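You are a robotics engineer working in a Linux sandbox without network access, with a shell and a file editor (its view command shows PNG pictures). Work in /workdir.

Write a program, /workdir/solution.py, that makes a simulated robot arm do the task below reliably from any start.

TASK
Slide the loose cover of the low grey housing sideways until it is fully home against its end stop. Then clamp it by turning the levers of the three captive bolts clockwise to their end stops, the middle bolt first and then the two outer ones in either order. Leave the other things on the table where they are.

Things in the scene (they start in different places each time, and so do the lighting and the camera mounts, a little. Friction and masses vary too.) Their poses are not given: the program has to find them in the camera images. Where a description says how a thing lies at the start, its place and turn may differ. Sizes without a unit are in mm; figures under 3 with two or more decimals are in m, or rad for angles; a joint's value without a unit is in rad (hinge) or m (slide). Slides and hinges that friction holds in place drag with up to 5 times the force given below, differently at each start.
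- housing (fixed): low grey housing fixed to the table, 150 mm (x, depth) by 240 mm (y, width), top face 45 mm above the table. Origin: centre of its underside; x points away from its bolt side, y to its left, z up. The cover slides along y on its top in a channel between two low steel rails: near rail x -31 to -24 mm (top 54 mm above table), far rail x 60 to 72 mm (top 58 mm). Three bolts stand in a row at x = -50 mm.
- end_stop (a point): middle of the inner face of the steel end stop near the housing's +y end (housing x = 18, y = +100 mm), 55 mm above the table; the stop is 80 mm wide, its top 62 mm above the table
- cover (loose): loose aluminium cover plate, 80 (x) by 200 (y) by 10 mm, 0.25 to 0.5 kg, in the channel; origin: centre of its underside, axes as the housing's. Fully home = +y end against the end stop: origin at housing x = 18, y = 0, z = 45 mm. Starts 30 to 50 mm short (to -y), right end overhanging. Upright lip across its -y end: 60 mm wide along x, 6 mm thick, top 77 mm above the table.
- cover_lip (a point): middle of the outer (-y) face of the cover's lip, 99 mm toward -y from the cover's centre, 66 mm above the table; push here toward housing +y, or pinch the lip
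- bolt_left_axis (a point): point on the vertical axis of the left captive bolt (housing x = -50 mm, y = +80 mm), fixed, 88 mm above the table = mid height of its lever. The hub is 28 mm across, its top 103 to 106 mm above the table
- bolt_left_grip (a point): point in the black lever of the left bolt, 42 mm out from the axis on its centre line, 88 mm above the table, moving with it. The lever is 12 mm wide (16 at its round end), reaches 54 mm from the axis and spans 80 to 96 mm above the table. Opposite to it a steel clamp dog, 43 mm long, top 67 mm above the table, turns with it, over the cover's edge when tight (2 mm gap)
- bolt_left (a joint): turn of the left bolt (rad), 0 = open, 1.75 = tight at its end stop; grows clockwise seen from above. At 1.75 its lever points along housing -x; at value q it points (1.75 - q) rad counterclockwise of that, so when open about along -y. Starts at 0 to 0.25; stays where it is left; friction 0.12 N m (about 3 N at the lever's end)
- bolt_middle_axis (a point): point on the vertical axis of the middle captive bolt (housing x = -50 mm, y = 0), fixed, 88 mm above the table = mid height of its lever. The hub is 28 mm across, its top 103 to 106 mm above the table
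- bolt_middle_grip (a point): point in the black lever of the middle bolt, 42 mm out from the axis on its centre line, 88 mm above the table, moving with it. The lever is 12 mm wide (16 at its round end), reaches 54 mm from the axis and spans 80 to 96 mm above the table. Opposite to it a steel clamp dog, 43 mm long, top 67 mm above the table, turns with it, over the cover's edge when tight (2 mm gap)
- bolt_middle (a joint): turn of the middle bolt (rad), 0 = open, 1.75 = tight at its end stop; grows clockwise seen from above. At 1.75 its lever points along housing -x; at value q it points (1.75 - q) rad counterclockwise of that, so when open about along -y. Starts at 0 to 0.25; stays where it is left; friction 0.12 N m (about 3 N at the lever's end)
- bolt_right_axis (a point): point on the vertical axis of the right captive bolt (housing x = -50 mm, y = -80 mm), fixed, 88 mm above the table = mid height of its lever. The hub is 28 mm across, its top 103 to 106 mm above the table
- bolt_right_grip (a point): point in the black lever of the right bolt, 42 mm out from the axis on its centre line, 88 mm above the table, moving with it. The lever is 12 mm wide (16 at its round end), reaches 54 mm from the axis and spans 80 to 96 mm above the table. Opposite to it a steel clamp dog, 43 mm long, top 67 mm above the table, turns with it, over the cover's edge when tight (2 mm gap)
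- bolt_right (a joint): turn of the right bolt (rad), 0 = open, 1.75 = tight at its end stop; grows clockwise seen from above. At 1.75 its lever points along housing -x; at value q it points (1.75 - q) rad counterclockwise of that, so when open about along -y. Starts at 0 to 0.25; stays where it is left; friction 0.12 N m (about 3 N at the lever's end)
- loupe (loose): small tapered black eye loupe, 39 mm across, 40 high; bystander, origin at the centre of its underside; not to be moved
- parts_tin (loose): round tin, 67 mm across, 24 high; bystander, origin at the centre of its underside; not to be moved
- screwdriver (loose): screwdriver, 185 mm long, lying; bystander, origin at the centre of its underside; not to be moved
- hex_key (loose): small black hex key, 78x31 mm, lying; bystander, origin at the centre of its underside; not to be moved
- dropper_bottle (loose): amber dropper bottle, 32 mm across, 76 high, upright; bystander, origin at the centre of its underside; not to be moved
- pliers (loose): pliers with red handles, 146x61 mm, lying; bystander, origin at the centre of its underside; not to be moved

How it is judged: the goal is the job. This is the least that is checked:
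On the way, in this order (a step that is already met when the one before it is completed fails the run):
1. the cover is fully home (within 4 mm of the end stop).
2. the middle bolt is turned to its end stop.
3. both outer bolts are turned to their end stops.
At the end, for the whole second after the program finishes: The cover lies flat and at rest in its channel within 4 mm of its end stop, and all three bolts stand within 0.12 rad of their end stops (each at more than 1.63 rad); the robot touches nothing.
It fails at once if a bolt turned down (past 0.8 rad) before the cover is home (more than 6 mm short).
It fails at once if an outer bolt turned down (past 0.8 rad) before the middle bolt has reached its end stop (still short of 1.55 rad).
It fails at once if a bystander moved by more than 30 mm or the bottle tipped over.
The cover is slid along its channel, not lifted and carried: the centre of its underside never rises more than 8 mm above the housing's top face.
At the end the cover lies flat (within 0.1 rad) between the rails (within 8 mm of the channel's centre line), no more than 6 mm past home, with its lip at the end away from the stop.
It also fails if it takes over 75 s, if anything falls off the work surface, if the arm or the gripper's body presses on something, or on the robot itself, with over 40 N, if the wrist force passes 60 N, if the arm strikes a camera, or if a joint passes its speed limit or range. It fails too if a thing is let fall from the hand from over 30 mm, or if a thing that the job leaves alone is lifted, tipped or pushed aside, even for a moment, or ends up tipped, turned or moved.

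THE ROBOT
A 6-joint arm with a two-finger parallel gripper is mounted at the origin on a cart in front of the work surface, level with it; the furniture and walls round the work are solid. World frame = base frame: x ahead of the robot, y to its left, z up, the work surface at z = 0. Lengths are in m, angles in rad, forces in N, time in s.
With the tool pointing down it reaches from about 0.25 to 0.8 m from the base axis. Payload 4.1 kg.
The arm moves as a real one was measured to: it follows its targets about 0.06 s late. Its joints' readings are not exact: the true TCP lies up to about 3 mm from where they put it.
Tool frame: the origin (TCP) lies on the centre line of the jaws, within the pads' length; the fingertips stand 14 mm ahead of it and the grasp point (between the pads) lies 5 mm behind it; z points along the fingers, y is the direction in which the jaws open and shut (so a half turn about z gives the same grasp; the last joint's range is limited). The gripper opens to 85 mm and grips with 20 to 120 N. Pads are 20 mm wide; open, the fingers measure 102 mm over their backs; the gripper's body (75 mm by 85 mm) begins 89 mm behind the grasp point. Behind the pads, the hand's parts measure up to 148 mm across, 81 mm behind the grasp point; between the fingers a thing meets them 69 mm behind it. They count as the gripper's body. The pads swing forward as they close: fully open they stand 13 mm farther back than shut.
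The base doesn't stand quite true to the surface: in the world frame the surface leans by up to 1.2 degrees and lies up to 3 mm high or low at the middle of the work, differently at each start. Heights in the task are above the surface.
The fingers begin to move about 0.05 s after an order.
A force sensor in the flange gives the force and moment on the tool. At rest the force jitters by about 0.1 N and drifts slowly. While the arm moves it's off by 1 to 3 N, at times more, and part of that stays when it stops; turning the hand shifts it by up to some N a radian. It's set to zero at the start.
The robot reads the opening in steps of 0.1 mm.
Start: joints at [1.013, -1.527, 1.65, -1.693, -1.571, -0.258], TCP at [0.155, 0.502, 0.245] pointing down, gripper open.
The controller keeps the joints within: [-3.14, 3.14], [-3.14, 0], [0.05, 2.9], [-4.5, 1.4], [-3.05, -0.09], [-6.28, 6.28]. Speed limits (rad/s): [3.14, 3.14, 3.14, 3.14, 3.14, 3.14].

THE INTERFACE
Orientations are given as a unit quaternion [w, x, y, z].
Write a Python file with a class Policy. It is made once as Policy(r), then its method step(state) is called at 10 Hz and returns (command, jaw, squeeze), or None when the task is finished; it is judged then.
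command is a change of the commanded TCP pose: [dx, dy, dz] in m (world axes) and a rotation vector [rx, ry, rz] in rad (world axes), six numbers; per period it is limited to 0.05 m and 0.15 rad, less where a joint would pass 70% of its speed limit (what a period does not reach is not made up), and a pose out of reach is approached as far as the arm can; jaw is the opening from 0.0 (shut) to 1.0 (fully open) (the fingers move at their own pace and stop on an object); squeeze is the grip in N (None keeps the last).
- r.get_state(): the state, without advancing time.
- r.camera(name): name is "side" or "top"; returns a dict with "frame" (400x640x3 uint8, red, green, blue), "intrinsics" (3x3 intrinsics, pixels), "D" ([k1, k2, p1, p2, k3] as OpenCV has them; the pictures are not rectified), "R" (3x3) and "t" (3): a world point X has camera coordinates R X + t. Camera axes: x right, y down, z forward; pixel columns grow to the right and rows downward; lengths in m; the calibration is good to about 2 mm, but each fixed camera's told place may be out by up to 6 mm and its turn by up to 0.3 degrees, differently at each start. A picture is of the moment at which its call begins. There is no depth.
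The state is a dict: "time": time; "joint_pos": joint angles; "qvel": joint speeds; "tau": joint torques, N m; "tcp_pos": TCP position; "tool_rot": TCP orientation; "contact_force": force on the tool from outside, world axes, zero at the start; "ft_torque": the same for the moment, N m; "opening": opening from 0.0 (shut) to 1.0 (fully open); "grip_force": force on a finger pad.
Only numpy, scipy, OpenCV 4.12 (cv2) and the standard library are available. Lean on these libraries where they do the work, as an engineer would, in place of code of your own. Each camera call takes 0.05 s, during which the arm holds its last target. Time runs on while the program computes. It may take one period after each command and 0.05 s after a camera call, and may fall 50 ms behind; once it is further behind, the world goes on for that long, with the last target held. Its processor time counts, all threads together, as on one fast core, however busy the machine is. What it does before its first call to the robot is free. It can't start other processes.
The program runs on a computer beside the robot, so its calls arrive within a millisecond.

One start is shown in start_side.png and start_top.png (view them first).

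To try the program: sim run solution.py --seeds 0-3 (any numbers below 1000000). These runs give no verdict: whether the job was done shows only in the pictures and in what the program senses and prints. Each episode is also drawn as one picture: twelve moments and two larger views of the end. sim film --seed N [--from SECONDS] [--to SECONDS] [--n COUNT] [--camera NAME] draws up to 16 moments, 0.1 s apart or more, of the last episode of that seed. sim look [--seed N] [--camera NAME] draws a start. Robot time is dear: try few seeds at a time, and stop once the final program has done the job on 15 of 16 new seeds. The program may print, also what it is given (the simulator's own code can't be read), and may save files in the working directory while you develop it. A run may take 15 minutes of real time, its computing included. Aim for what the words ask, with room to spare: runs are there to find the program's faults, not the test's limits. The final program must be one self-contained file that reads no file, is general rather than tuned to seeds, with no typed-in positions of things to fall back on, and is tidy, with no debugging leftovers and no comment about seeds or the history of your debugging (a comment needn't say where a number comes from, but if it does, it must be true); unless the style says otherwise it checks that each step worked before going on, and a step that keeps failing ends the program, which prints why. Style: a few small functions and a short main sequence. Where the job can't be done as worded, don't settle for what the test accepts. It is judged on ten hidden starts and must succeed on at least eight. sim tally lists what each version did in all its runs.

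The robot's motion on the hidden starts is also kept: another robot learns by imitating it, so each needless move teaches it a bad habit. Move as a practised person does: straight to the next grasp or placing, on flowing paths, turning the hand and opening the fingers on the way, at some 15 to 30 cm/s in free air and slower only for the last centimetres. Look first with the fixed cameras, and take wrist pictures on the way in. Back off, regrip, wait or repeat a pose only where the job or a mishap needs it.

View /workdir/start_side.png

View /workdir/start_top.png

```bash
cd /workdir; ls -la; sim --help; python3 -c "import cv2,scipy;print(cv2.__version__,scipy.__version__)"; nproc
```

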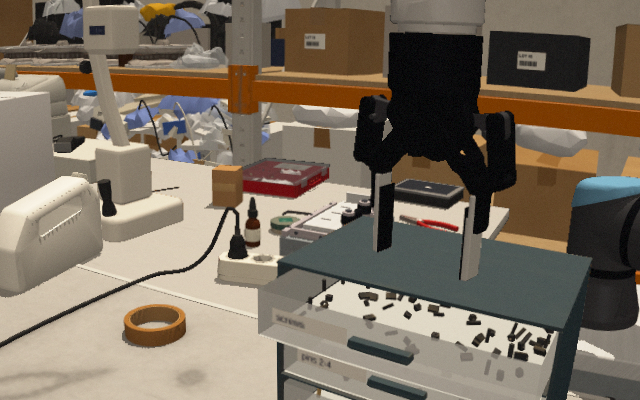

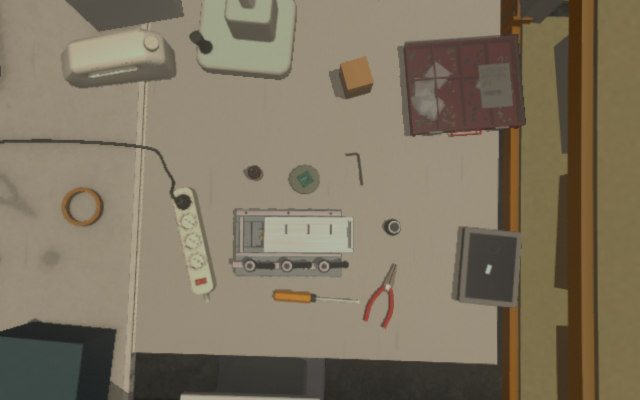

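```text
total 684
drwxr-xr-x  3 agent agent   4096 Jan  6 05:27 .
drwxr-xr-x 23 root  root    4096 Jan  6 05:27 ..
drwxr-xr-x  2 agent agent   4096 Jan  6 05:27 pics
-rw-r--r--  1 agent agent 426298 Jan  1  1970 start_side.png
-rw-r--r--  1 agent agent 254354 Jan  1  1970 start_top.png
usage: sim [-h] {run,look,film,tally} ...

positional arguments:
  {run,look,film,tally}

options:
  -h, --help            show this help message and exit
4.12.0 1.16.1
4
```

```bash
cd /workdir; sim run -h; sim look -h; sim film -h; for s in 1 2 3; do sim look --seed $s; done; ls pics
cat > probe.py <<'E'
import numpy as np, cv2, pickle, time
class Policy:
    def __init__(s,r):
        s.r=r
    def step(s,st):
        d={'st':st}
        for n in('top','side'):
            d[n]=s.r.camera(n)
        print(st); print({n:{k:v for k,v in d[n].items() if k!='frame'} for n in('top','side')})
        pickle.dump(d,open('/workdir/d_%d.pkl'%int(time.time()*1000),'wb'))
        return None
E
```

```text
usage: sim run [-h] [--seeds SEEDS] [--film] program

positional arguments:
  program

options:
  -h, --help     show this help message and exit
  --seeds SEEDS
  --film
usage: sim look [-h] [--seed SEED] [--camera CAMERA]

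options:
  -h, --help       show this help message and exit
  --seed SEED
  --camera CAMERA
usage: sim film [-h] [--seed SEED] [--from START] [--to STOP] [--n N]
                [--camera CAMERA]

options:
  -h, --help       show this help message and exit
  --seed SEED
  --from START
  --to STOP
  --n N
  --camera CAMERA
picture: /workdir/pics/look_1.png
picture: /workdir/pics/look_2.png
picture: /workdir/pics/look_3.png
look_1.png
look_2.png
look_3.png
```

```bash
cd /workdir; sim run probe.py --seeds 0-1; ls . pics
```

View /workdir/pics/look_1.png

View /workdir/pics/look_2.png

View /workdir/pics/look_3.png

```text
seed 0: ran (1.4 s)
  peaks (forces smoothed over 0.04 s; joint_speed as a share of its limit): {'wrist_N': 0.02, 'joint_speed': 0.0}
  printed:
    {'time': 0.0, 'joint_pos': array([ 1.012896, -1.527096,  1.649604, -1.6932  , -1.5708  , -0.258108]), 'qvel': array([ 0.0006214 , -0.00016452, -0.00122031, -0.0001661 , -0.00066212,
           -0.00010953]), 'tau': array([-5.45076912e-04, -2.53063655e+01, -2.29092116e+01, -2.51286391e+00,
           -1.87270451e-02,  7.30487184e-03]), 'tcp_pos': array([0.15504503, 0.50157008, 0.24515472]), 'tool_rot': array([ 2.09295230e-05,  8.04773819e-01,  5.93581585e-01, -4.78157736e-05]), 'contact_force': array([0., 0., 0.]), 'ft_torque': array([-8.38386177e-05, -1.17963614e-03,  7.13574167e-04]), 'grip_force': 0.0, 'opening': 1.0}
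    {'top': {'intrinsics': array([[607.98233687,   0.        , 311.33552725],
           [  0.        , 607.98233687, 195.76251964],
           [  0.        ,   0.        ,   1.        ]]), 'D': array([0.04336374, 0.        , 0.        , 0.        , 0.        ]), 'R': array([[ 0.00268623, -0.99995031, -0.00959971],
           [-0.99848367, -0.00215421, -0.0550065 ],
           [ 0.05498308,  0.00973291, -0.99843985]]), 't': array([-0.12731891,  0.59737609,  1.36663409])}, 'side': {'intrinsics': array([[608.24765575,   0.        , 315.73882992],
           [  0.        , 608.24765575, 187.22552487],
           [  0.        ,   0.        ,   1.        ]]), 'D': array([-0.19529821,  0.        ,  0.        ,  0.        ,  0.        ]), 'R': array([[-0.89135399, -0.45289619, -0.01931599],
           [-0.10584515,  0.24937103, -0.9626063 ],
           [ 0.44077758, -0.85597846, -0.27021472]]), 't': array([0.44390709, 0.17695967, 0.97178599])}}
seed 1: ran (1.4 s)
  peaks (forces smoothed over 0.04 s; joint_speed as a share of its limit): {'wrist_N': 0.02, 'joint_speed': 0.0}
  printed:
    {'time': 0.0, 'joint_pos': array([ 1.012896, -1.527096,  1.649604, -1.6932  , -1.5708  , -0.258096]), 'qvel': array([ 0.00048185,  0.00027711, -0.00061834, -0.00022849,  0.00108826,
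            0.00077838]), 'tau': array([-4.89103994e-01, -2.45552628e+01, -2.29786878e+01, -2.54187528e+00,
           -1.10836872e-02,  1.70934890e-02]), 'tcp_pos': array([0.15504503, 0.50157008, 0.24515472]), 'tool_rot': array([ 2.09298099e-05,  8.04777380e-01,  5.93576756e-01, -4.78156480e-05]), 'contact_force': array([0., 0., 0.]), 'ft_torque': array([0.01367265, 0.00911458, 0.00515201]), 'grip_force': 0.0, 'opening': 1.0}
    {'top': {'intrinsics': array([[607.98233687,   0.        , 311.33552725],
           [  0.        , 607.98233687, 195.76251964],
           [  0.        ,   0.        ,   1.        ]]), 'D': array([0.04336374, 0.        , 0.        , 0.        , 0.        ]), 'R': array([[-0.0191993 , -0.99978823,  0.00740806],
           [-0.99971488,  0.01909163, -0.01434141],
           [ 0.01419694, -0.00768129, -0.99986971]]), 't': array([-0.13277678,  0.56628034,  1.38062596])}, 'side': {'intrinsics': array([[608.24765575,   0.        , 315.73882992],
           [  0.        , 608.24765575, 187.22552487],
           [  0.        ,   0.        ,   1.        ]]), 'D': array([-0.19529821,  0.        ,  0.        ,  0.        ,  0.        ]), 'R': array([[-0.89923568, -0.4373891 ,  0.00812155],
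           [-0.13301536,  0.25568822, -0.95756485],
           [ 0.41675185, -0.86215678, -0.28810344]]), 't': array([0.44317214, 0.18397651, 0.98854042])}}
2 run
.:
d_1799213338456.pkl
d_1799213338938.pkl
pics
probe.py
start_side.png
start_top.png

pics:
look_1.png
look_2.png
look_3.png
```

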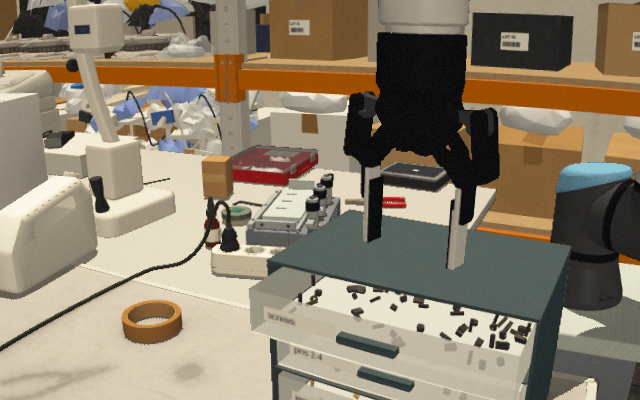

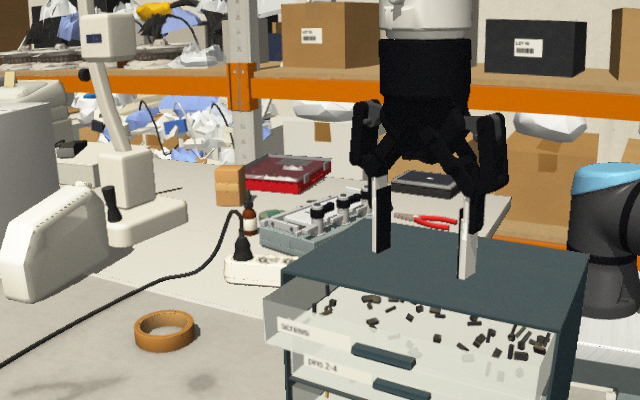

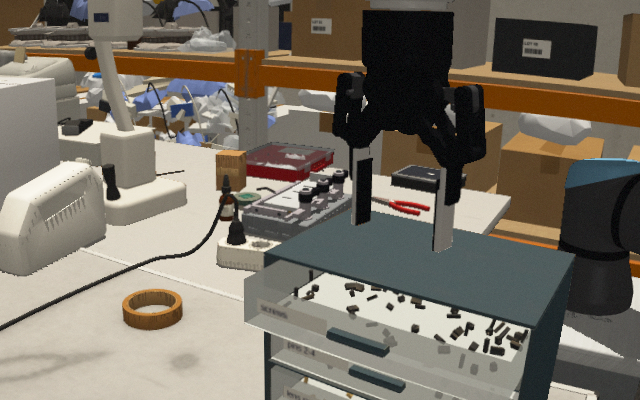

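```bash
cd /workdir; mkdir -p tops; for s in $(seq 0 23); do sim look --seed $s --camera top >/tmp/o; cp $(cut -d' ' -f2 /tmp/o) tops/$s.png; done; cat /tmp/o
python3 -c "
import cv2,numpy as np
ims=[cv2.imread(f'tops/{s}.png') for s in range(24)];print(ims[0].shape)
ims=[i[130:370,150:450] for i in ims]
cv2.imwrite('m.png',np.vstack([np.hstack(ims[i*6:i*6+6]) for i in range(4)]))
import pickle,glob
o=[]
for f in sorted(glob.glob('d_*')):
  d=pickle.load(open(f,'rb'));o.append(cv2.resize(d['top']['frame'][170:310,200:400,::-1],None,fx=6,fy=6,interpolation=cv2.INTER_CUBIC))
cv2.imwrite('z.png',np.vstack(o))
"
```

View /workdir/m.png

View /workdir/z.png

```text
picture: /workdir/pics/look_27.png
(400, 640, 3)
```

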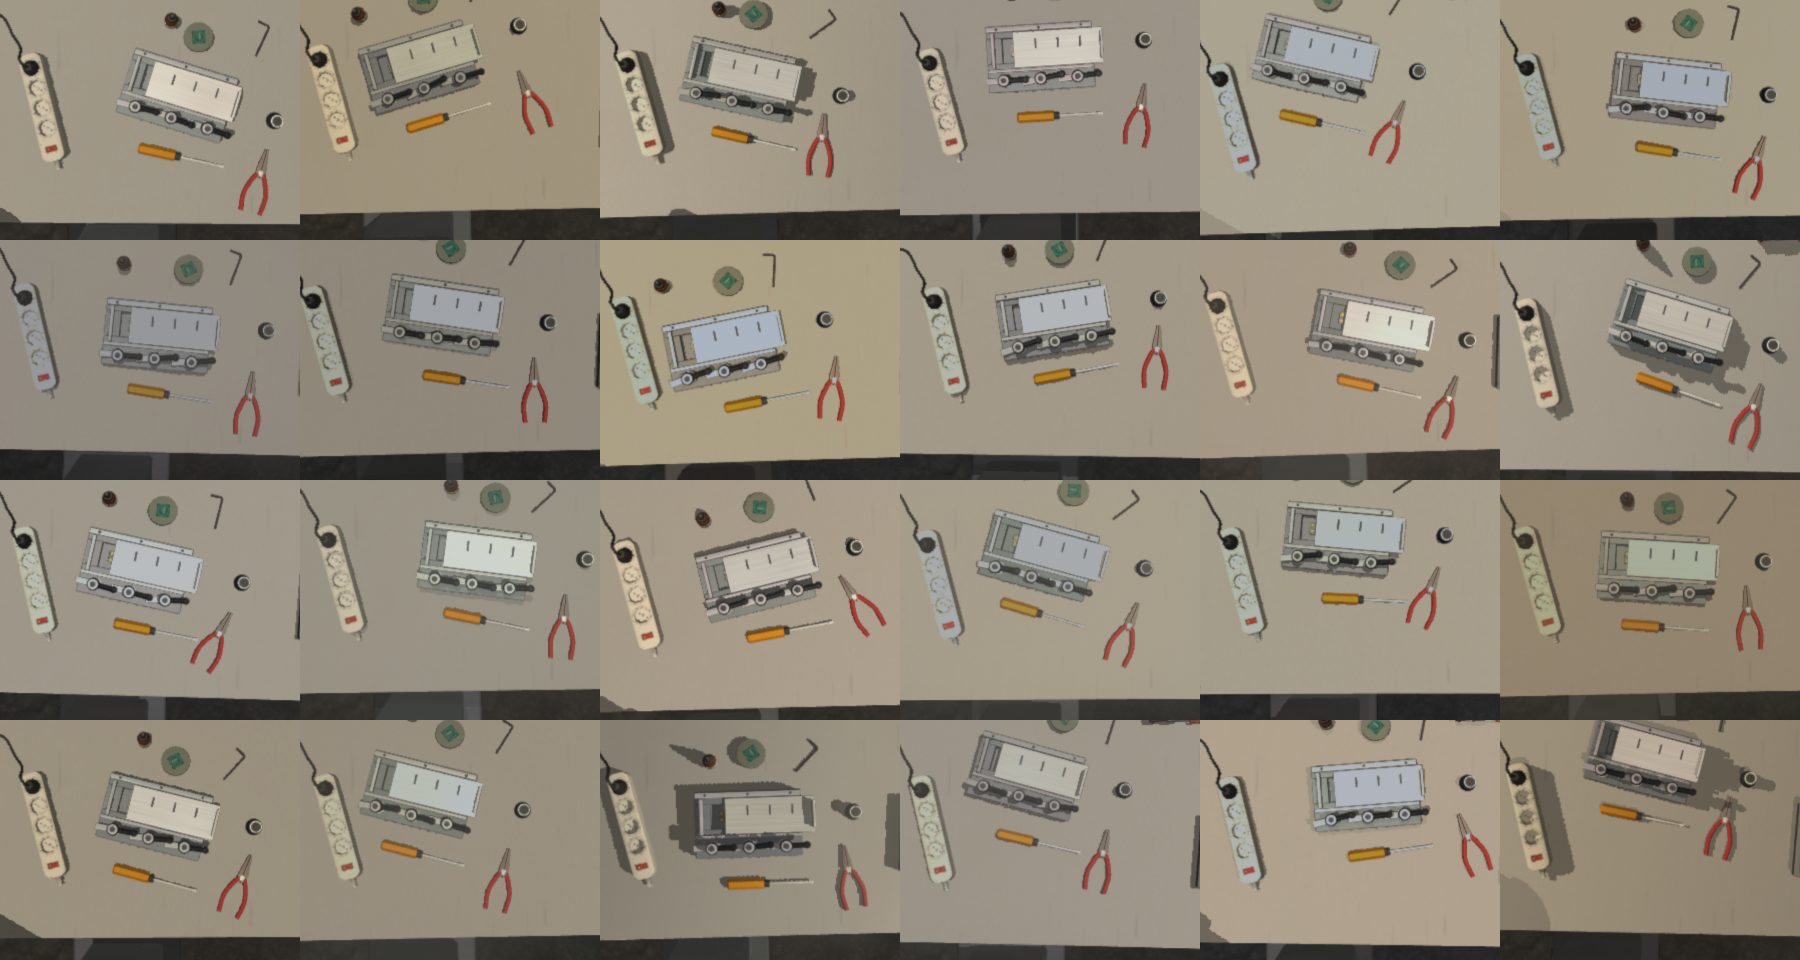

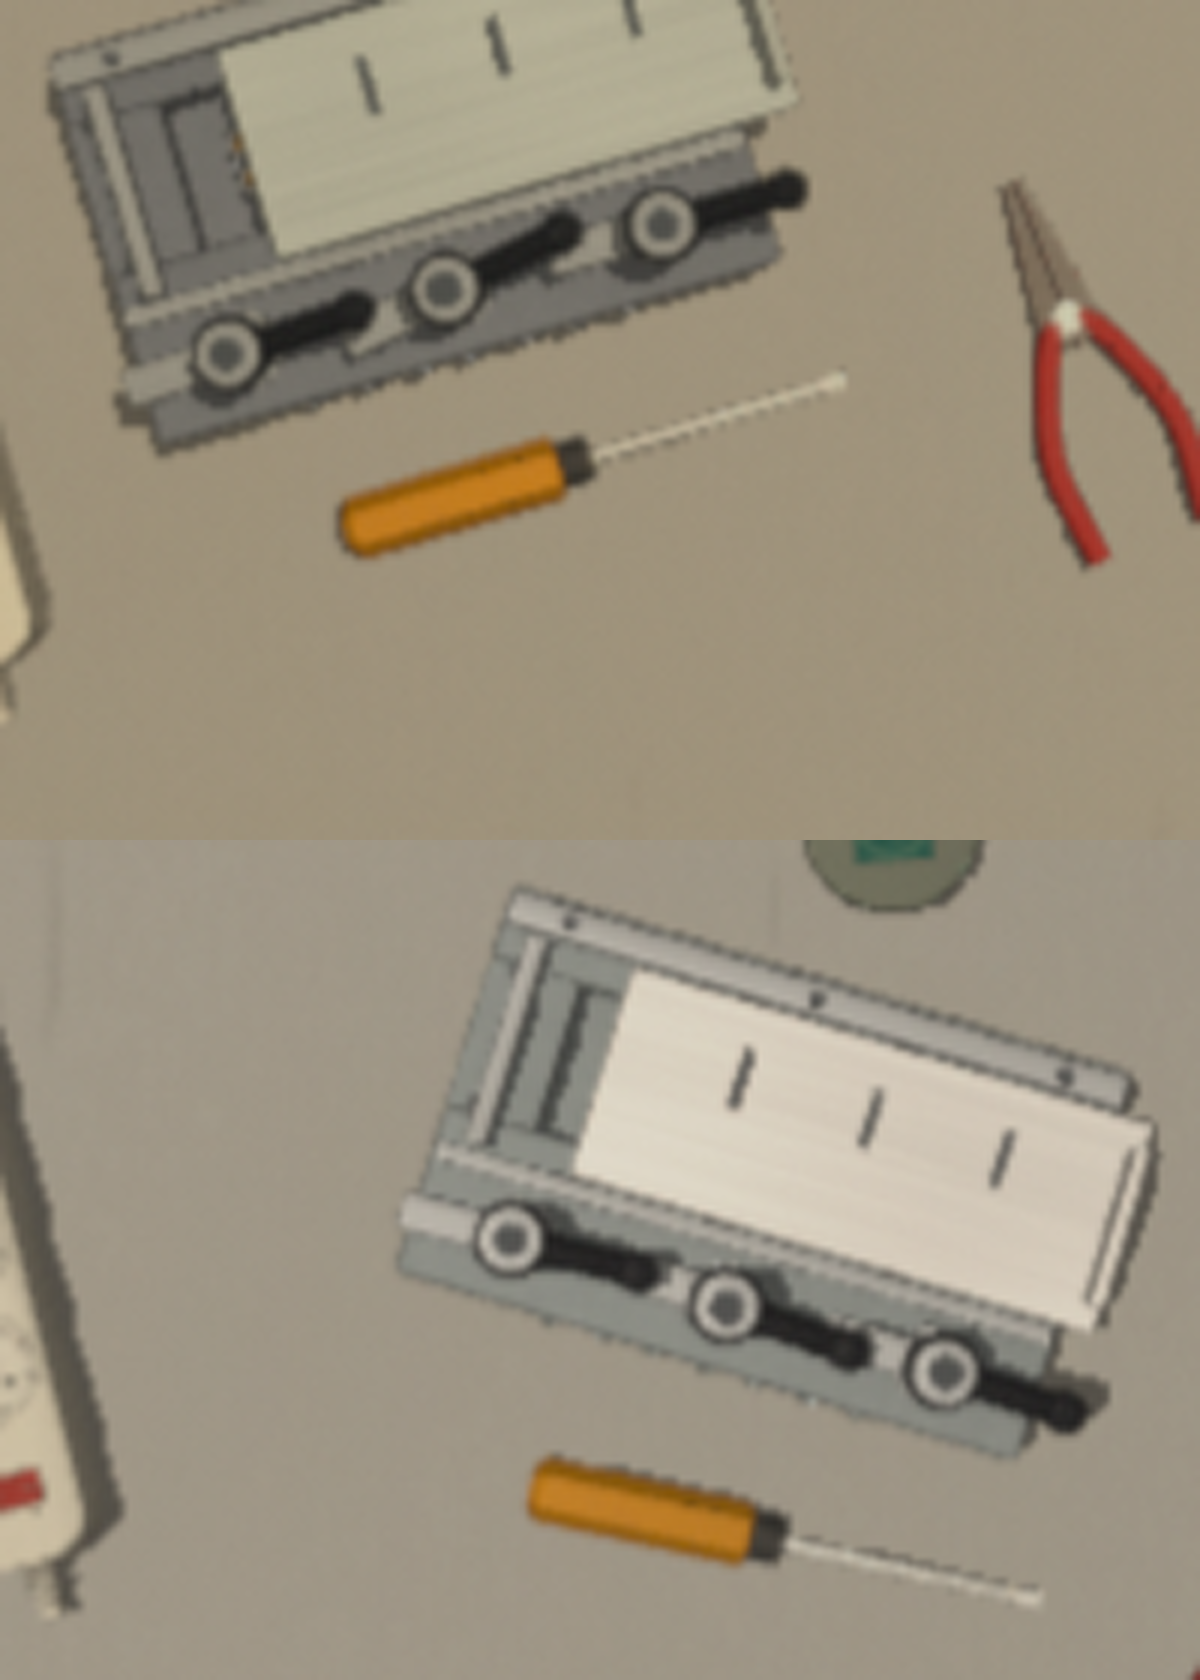

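```bash
cd /workdir; for s in $(seq 24 59); do sim look --seed $s --camera top >/tmp/o; cp $(cut -d' ' -f2 /tmp/o) tops/$s.png; done; rm pics/look*
cat > v.py <<'E'
import cv2,numpy as np,pickle,glob,itertools
from scipy import ndimage
ds=[pickle.load(open(f,'rb')) for f in sorted(glob.glob('d_*'))]
d0=[d for d in ds if d['top']['t'][1]>0.59][0]
def proj(c,P):
    P=np.asarray(P,float);X=P@c['R'].T+c['t'];n=X[...,:2]/X[...,2:]
    n=n*(1+c['D'][0]*(n**2).sum(-1,keepdims=True));K=c['intrinsics']
    return n*K[0,0]+K[:2,2]
def ray(c,uv):
    n=cv2.undistortPoints(np.array([[uv]],float),c['intrinsics'],c['D'])[0,0]
    return -c['R'].T@c['t'],c['R'].T@np.r_[n,1]
def bp(c,uv,z):
    o,d=ray(c,uv);return o+d*(z-o[2])/d[2]
if __name__=='__main__':
    for d in ds:
        print(bp(d['top'],(290,240),.1))
    cv2.imwrite('z.png',np.vstack([cv2.resize(d0[n]['frame'][...,::-1],None,fx=2,fy=2) for n in('top','side')]))
E
python3 v.py
```

View /workdir/z.png

```text
[ 0.46945674 -0.09588195  0.1       ]
[ 0.49872347 -0.08156702  0.1       ]
```

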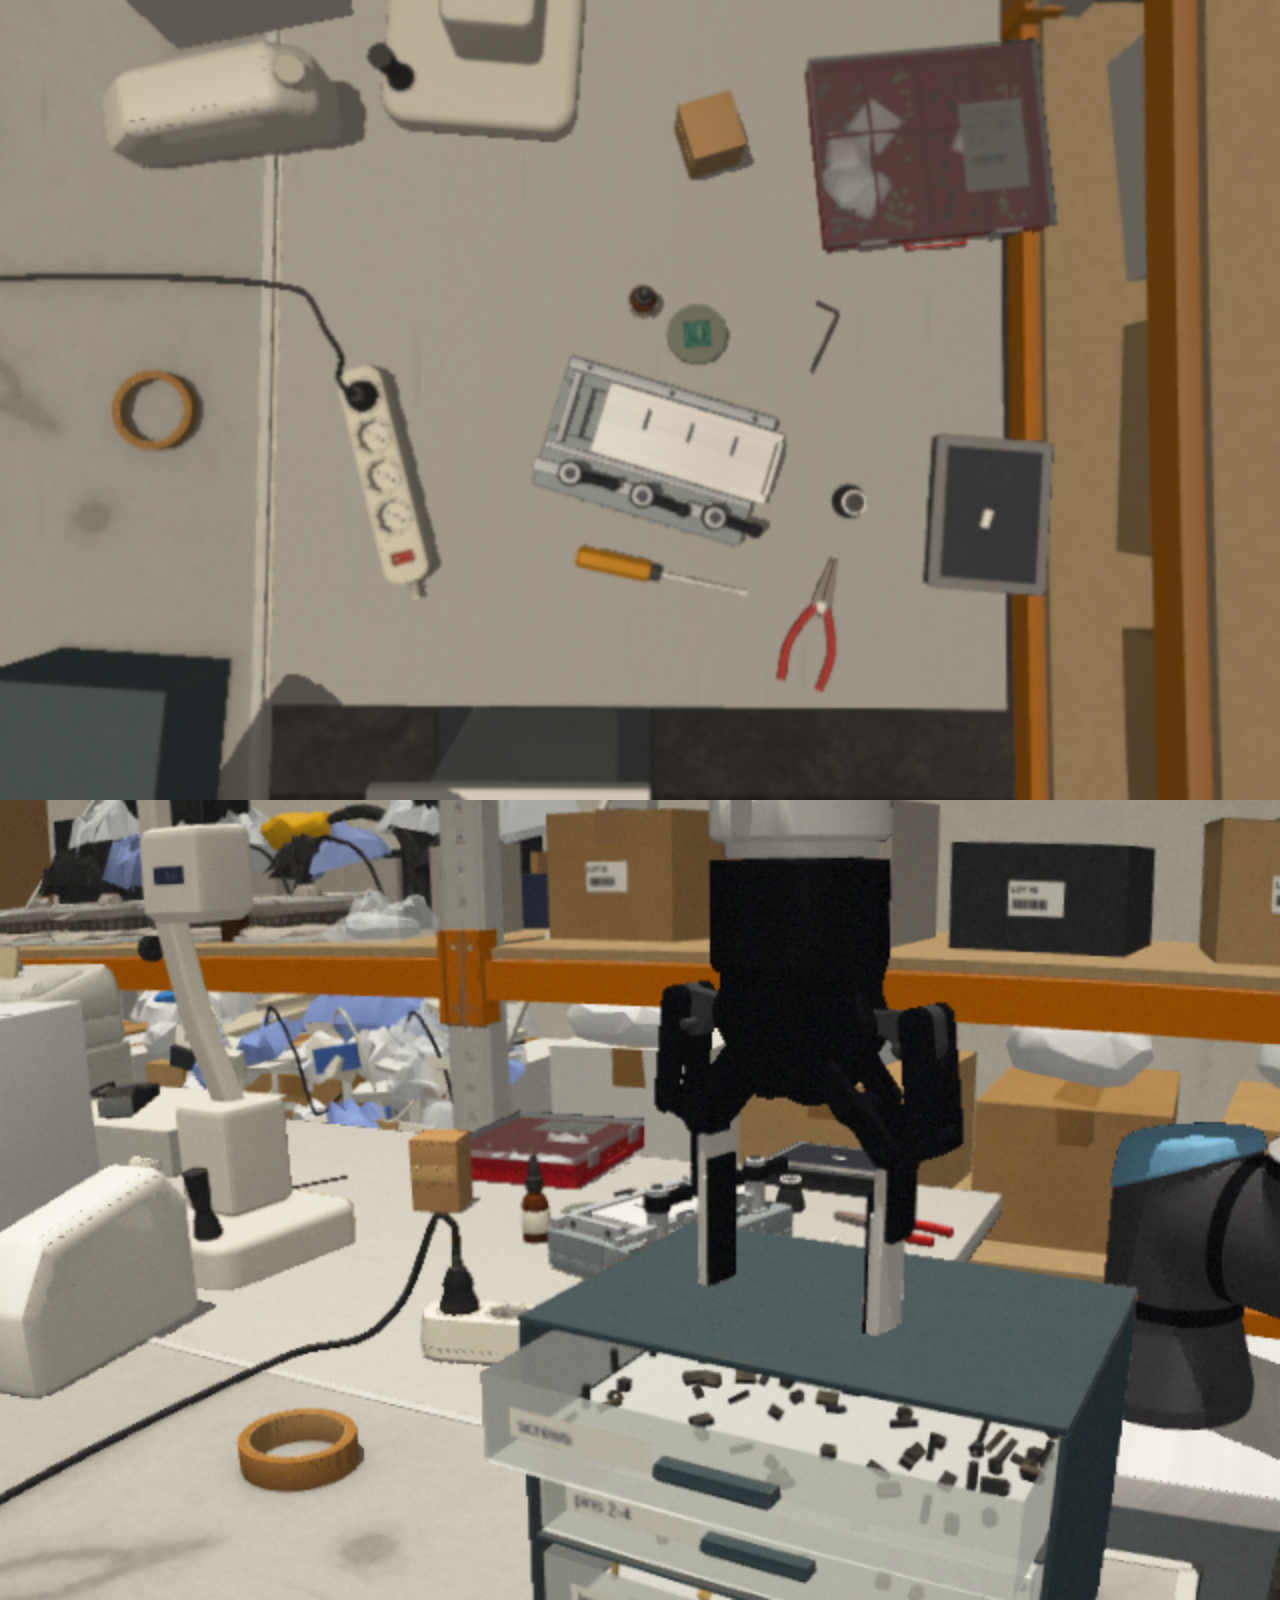

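```bash
cd /workdir; cat > v2.py <<'E'
from v import *
def tri(a,b):
    o1,d1=ray(d0['top'],a);o2,d2=ray(d0['side'],b)
    s=np.linalg.lstsq(np.c_[d1,-d2],o2-o1,rcond=None)[0];return o1+s[0]*d1,o2+s[1]*d2
print(tri((82.5,345.5),(351,215)))
for uv in[(568,244),(535,314),(261,258)]:print(bp(d0['side'],uv,.19))
print(proj(d0['side'],[[.155,.5016,z] for z in(.245,.231)]))
print(tri((285,236.5),(328,194)))
c=d0['top']
xs=np.arange(.2,.85,.001);ys=np.arange(-.45,.35,.001)
G=np.stack(np.meshgrid(xs,ys,[.105],indexing='ij'),-1)[:,:,0]
uv=proj(c,G).astype('f4')
rr=np.hypot(*np.mgrid[-15:16,-15:16])
T=cv2.GaussianBlur(np.select([rr<5.5,rr<11,rr<14],[.35,1,.1],.4).astype('f4'),(0,0),1.2)
out=[]
for s in range(60):
    g=cv2.cvtColor(cv2.imread(f'tops/{s}.png'),cv2.COLOR_BGR2GRAY).astype('f4')
    o=cv2.remap(g,uv[...,0],uv[...,1],cv2.INTER_CUBIC)
    m=cv2.matchTemplate(o,T,cv2.TM_CCOEFF_NORMED)
    pk=np.argwhere((m==ndimage.maximum_filter(m,21))&(m>.3));pk=pk[np.argsort(-m[tuple(pk.T)])][:5]
    P=pk[:3][np.argsort(pk[:3,1])]+15;P=np.c_[xs[P[:,0]],ys[P[:,1]]]
    ey=P[2]-P[0];L=np.linalg.norm(ey);ey/=L;ex=np.r_[ey[1],-ey[0]];O=P.mean(0)+.05*ex
    print(s,m[tuple(pk.T)].round(2),L.round(4),O.round(3),np.degrees(np.arctan2(ex[1],ex[0])).round(1))
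    X,Y=np.meshgrid(np.arange(.09,-.09,-.001),np.arange(.14,-.18,-.001),indexing='ij')
    W=np.dstack([O+X[...,None]*ex+Y[...,None]*ey,X*0+.055]);u=proj(c,W).astype('f4')
    out.append(cv2.remap(g,u[...,0],u[...,1],cv2.INTER_CUBIC))
cv2.imwrite('m.png',np.vstack([np.hstack(out[i*6:i*6+6]) for i in range(8)]))
E
python3 v2.py
```

View /workdir/m.png

```text
(array([0.29570639, 0.31581161, 0.19591708]), array([0.28505794, 0.3110426 , 0.19611338]))
[0.01728542 0.29427264 0.19      ]
[0.029776   0.48565514 0.19      ]
[0.32209016 0.46988593 0.19      ]
[[397.78825654 242.5602491 ]
 [397.44298549 256.98327983]]
(array([ 0.5060685 , -0.07066065,  0.09565312]), array([ 0.50443866, -0.07145032,  0.09563098]))
0 [0.76 0.72 0.72 0.53 0.51] 0.1607 [ 0.532 -0.161] -16.6
1 [0.83 0.77 0.76 0.58 0.56] 0.1607 [ 0.594 -0.033] 16.6
2 [0.74 0.71 0.6  0.56 0.52] 0.3207 [ 0.441 -0.182] -63.1
3 [0.75 0.68 0.67 0.58 0.52] 0.1583 [ 0.617 -0.079] 3.6
4 [0.73 0.66 0.61 0.52 0.51] 0.1609 [ 0.615 -0.015] -12.6
5 [0.85 0.84 0.82 0.58 0.52] 0.1569 [ 0.544 -0.135] -6.2
6 [0.83 0.77 0.73 0.52 0.51] 0.1577 [ 0.531 -0.116] -5.5
7 [0.77 0.75 0.73 0.55 0.48] 0.1607 [ 0.576 -0.082] -8.2
8 [0.74 0.73 0.68 0.53 0.52] 0.1583 [ 0.504 -0.037] 11.7
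9 [0.86 0.8  0.73 0.56 0.56] 0.1578 [ 0.567 -0.104] 8.7
10 [0.87 0.86 0.84 0.61 0.5 ] 0.1565 [ 0.543 -0.139] -10.3
11 [0.81 0.79 0.73 0.52 0.5 ] 0.1607 [ 0.554 -0.142] -16.6
12 [0.78 0.75 0.67 0.57 0.55] 0.1567 [ 0.544 -0.068] -12.5
13 [0.9  0.88 0.82 0.58 0.5 ] 0.1591 [ 0.563 -0.155] -6.9
14 [0.76 0.72 0.69 0.51 0.5 ] 0.1608 [ 0.529 -0.113] 14.0
15 [0.87 0.83 0.79 0.51 0.49] 0.1606 [ 0.576 -0.076] -15.2
16 [0.79 0.78 0.72 0.56 0.53] 0.1566 [ 0.615 -0.072] -5.1
17 [0.81 0.76 0.71 0.6  0.48] 0.1603 [ 0.548 -0.109] -3.2
18 [0.79 0.72 0.72 0.6  0.54] 0.1574 [ 0.531 -0.11 ] -13.6
19 [0.86 0.75 0.71 0.55 0.49] 0.1576 [ 0.58  -0.031] -13.9
20 [0.8  0.77 0.76 0.63 0.49] 0.1581 [ 0.513 -0.098] 2.2
21 [0.81 0.81 0.74 0.55 0.53] 0.1577 [ 0.62  -0.048] -15.4
22 [0.82 0.78 0.76 0.52 0.5 ] 0.1565 [ 0.577 -0.136] 4.8
23 [0.81 0.81 0.71 0.55 0.5 ] 0.1572 [ 0.657 -0.086] -14.7
24 [0.85 0.84 0.78 0.52 0.51] 0.159 [ 0.501 -0.171] -0.0
25 [0.82 0.8  0.8  0.59 0.51] 0.1567 [ 0.583 -0.172] -5.5
26 [0.79 0.79 0.76 0.55 0.51] 0.1584 [ 0.493 -0.092] 7.6
27 [0.82 0.82 0.78 0.61 0.54] 0.1572 [ 0.572 -0.057] -6.9
28 [0.87 0.81 0.77 0.57 0.57] 0.1603 [ 0.607 -0.095] -14.8
29 [0.9  0.86 0.85 0.5  0.49] 0.1585 [ 0.526 -0.166] -8.0
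30 [0.8  0.78 0.77 0.61 0.58] 0.1572 [ 0.553 -0.12 ] 2.6
31 [0.82 0.8  0.74 0.55 0.52] 0.157 [ 0.638 -0.117] -1.1
32 [0.71 0.71 0.69 0.53 0.52] 0.1578 [ 0.535 -0.121] -5.8
33 [0.77 0.77 0.72 0.6  0.56] 0.1574 [ 0.629 -0.032] -7.7
34 [0.87 0.87 0.85 0.55 0.53] 0.1591 [ 0.534 -0.084] 6.9
35 [0.75 0.73 0.65 0.54 0.5 ] 0.1596 [ 0.571 -0.021] 15.3
36 [0.85 0.82 0.8  0.53 0.52] 0.1592 [ 0.467 -0.133] -2.5
37 [0.62 0.59 0.59 0.53 0.53] 0.1579 [ 0.641 -0.02 ] 6.2
38 [0.74 0.73 0.72 0.52 0.48] 0.1615 [ 0.567 -0.166] 4.6
39 [0.77 0.76 0.73 0.6  0.56] 0.1578 [ 0.665 -0.103] -5.8
40 [0.85 0.81 0.8  0.57 0.5 ] 0.1595 [ 0.608 -0.082] -16.4
41 [0.84 0.83 0.76 0.53 0.5 ] 0.1589 [ 0.536 -0.116] 10.9
42 [0.89 0.86 0.8  0.52 0.49] 0.1587 [ 0.542 -0.142] 5.4
43 [0.78 0.75 0.73 0.56 0.52] 0.1572 [ 0.564 -0.128] 13.2
44 [0.87 0.86 0.73 0.56 0.53] 0.1588 [ 0.589 -0.128] 16.8
45 [0.79 0.77 0.71 0.52 0.51] 0.1592 [ 0.524 -0.024] 11.6
46 [0.89 0.88 0.84 0.53 0.52] 0.1596 [ 0.521 -0.172] 5.0
47 [0.82 0.77 0.75 0.57 0.57] 0.1614 [ 0.642 -0.052] -11.8
48 [0.87 0.86 0.76 0.49 0.48] 0.1566 [ 0.579 -0.135] 8.1
49 [0.89 0.77 0.73 0.54 0.52] 0.1592 [ 0.572 -0.063] 2.5
50 [0.72 0.72 0.66 0.58 0.5 ] 0.1577 [ 0.575 -0.085] 15.4
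51 [0.84 0.82 0.74 0.54 0.52] 0.1597 [ 0.615 -0.048] -10.5
52 [0.8  0.78 0.75 0.58 0.55] 0.1582 [ 0.556 -0.155] -16.1
53 [0.85 0.81 0.74 0.55 0.54] 0.1576 [ 0.585 -0.086] 13.9
54 [0.87 0.87 0.81 0.52 0.51] 0.1562 [ 0.529 -0.136] 2.6
55 [0.85 0.79 0.74 0.53 0.52] 0.1605 [ 0.654 -0.004] -7.9
56 [0.87 0.83 0.81 0.57 0.55] 0.1572 [ 0.541 -0.143] 9.5
57 [0.83 0.83 0.76 0.51 0.5 ] 0.1587 [ 0.528 -0.195] -5.4
58 [0.78 0.77 0.74 0.6  0.53] 0.1585 [ 0.657 -0.029] -10.2
59 [0.76 0.75 0.73 0.5  0.49] 0.1572 [ 0.487 -0.084] -2.6
[ WARN:0@1.983] global loadsave.cpp:1063 imwrite_ Unsupported depth image for selected encoder is fallbacked to CV_8U.
```

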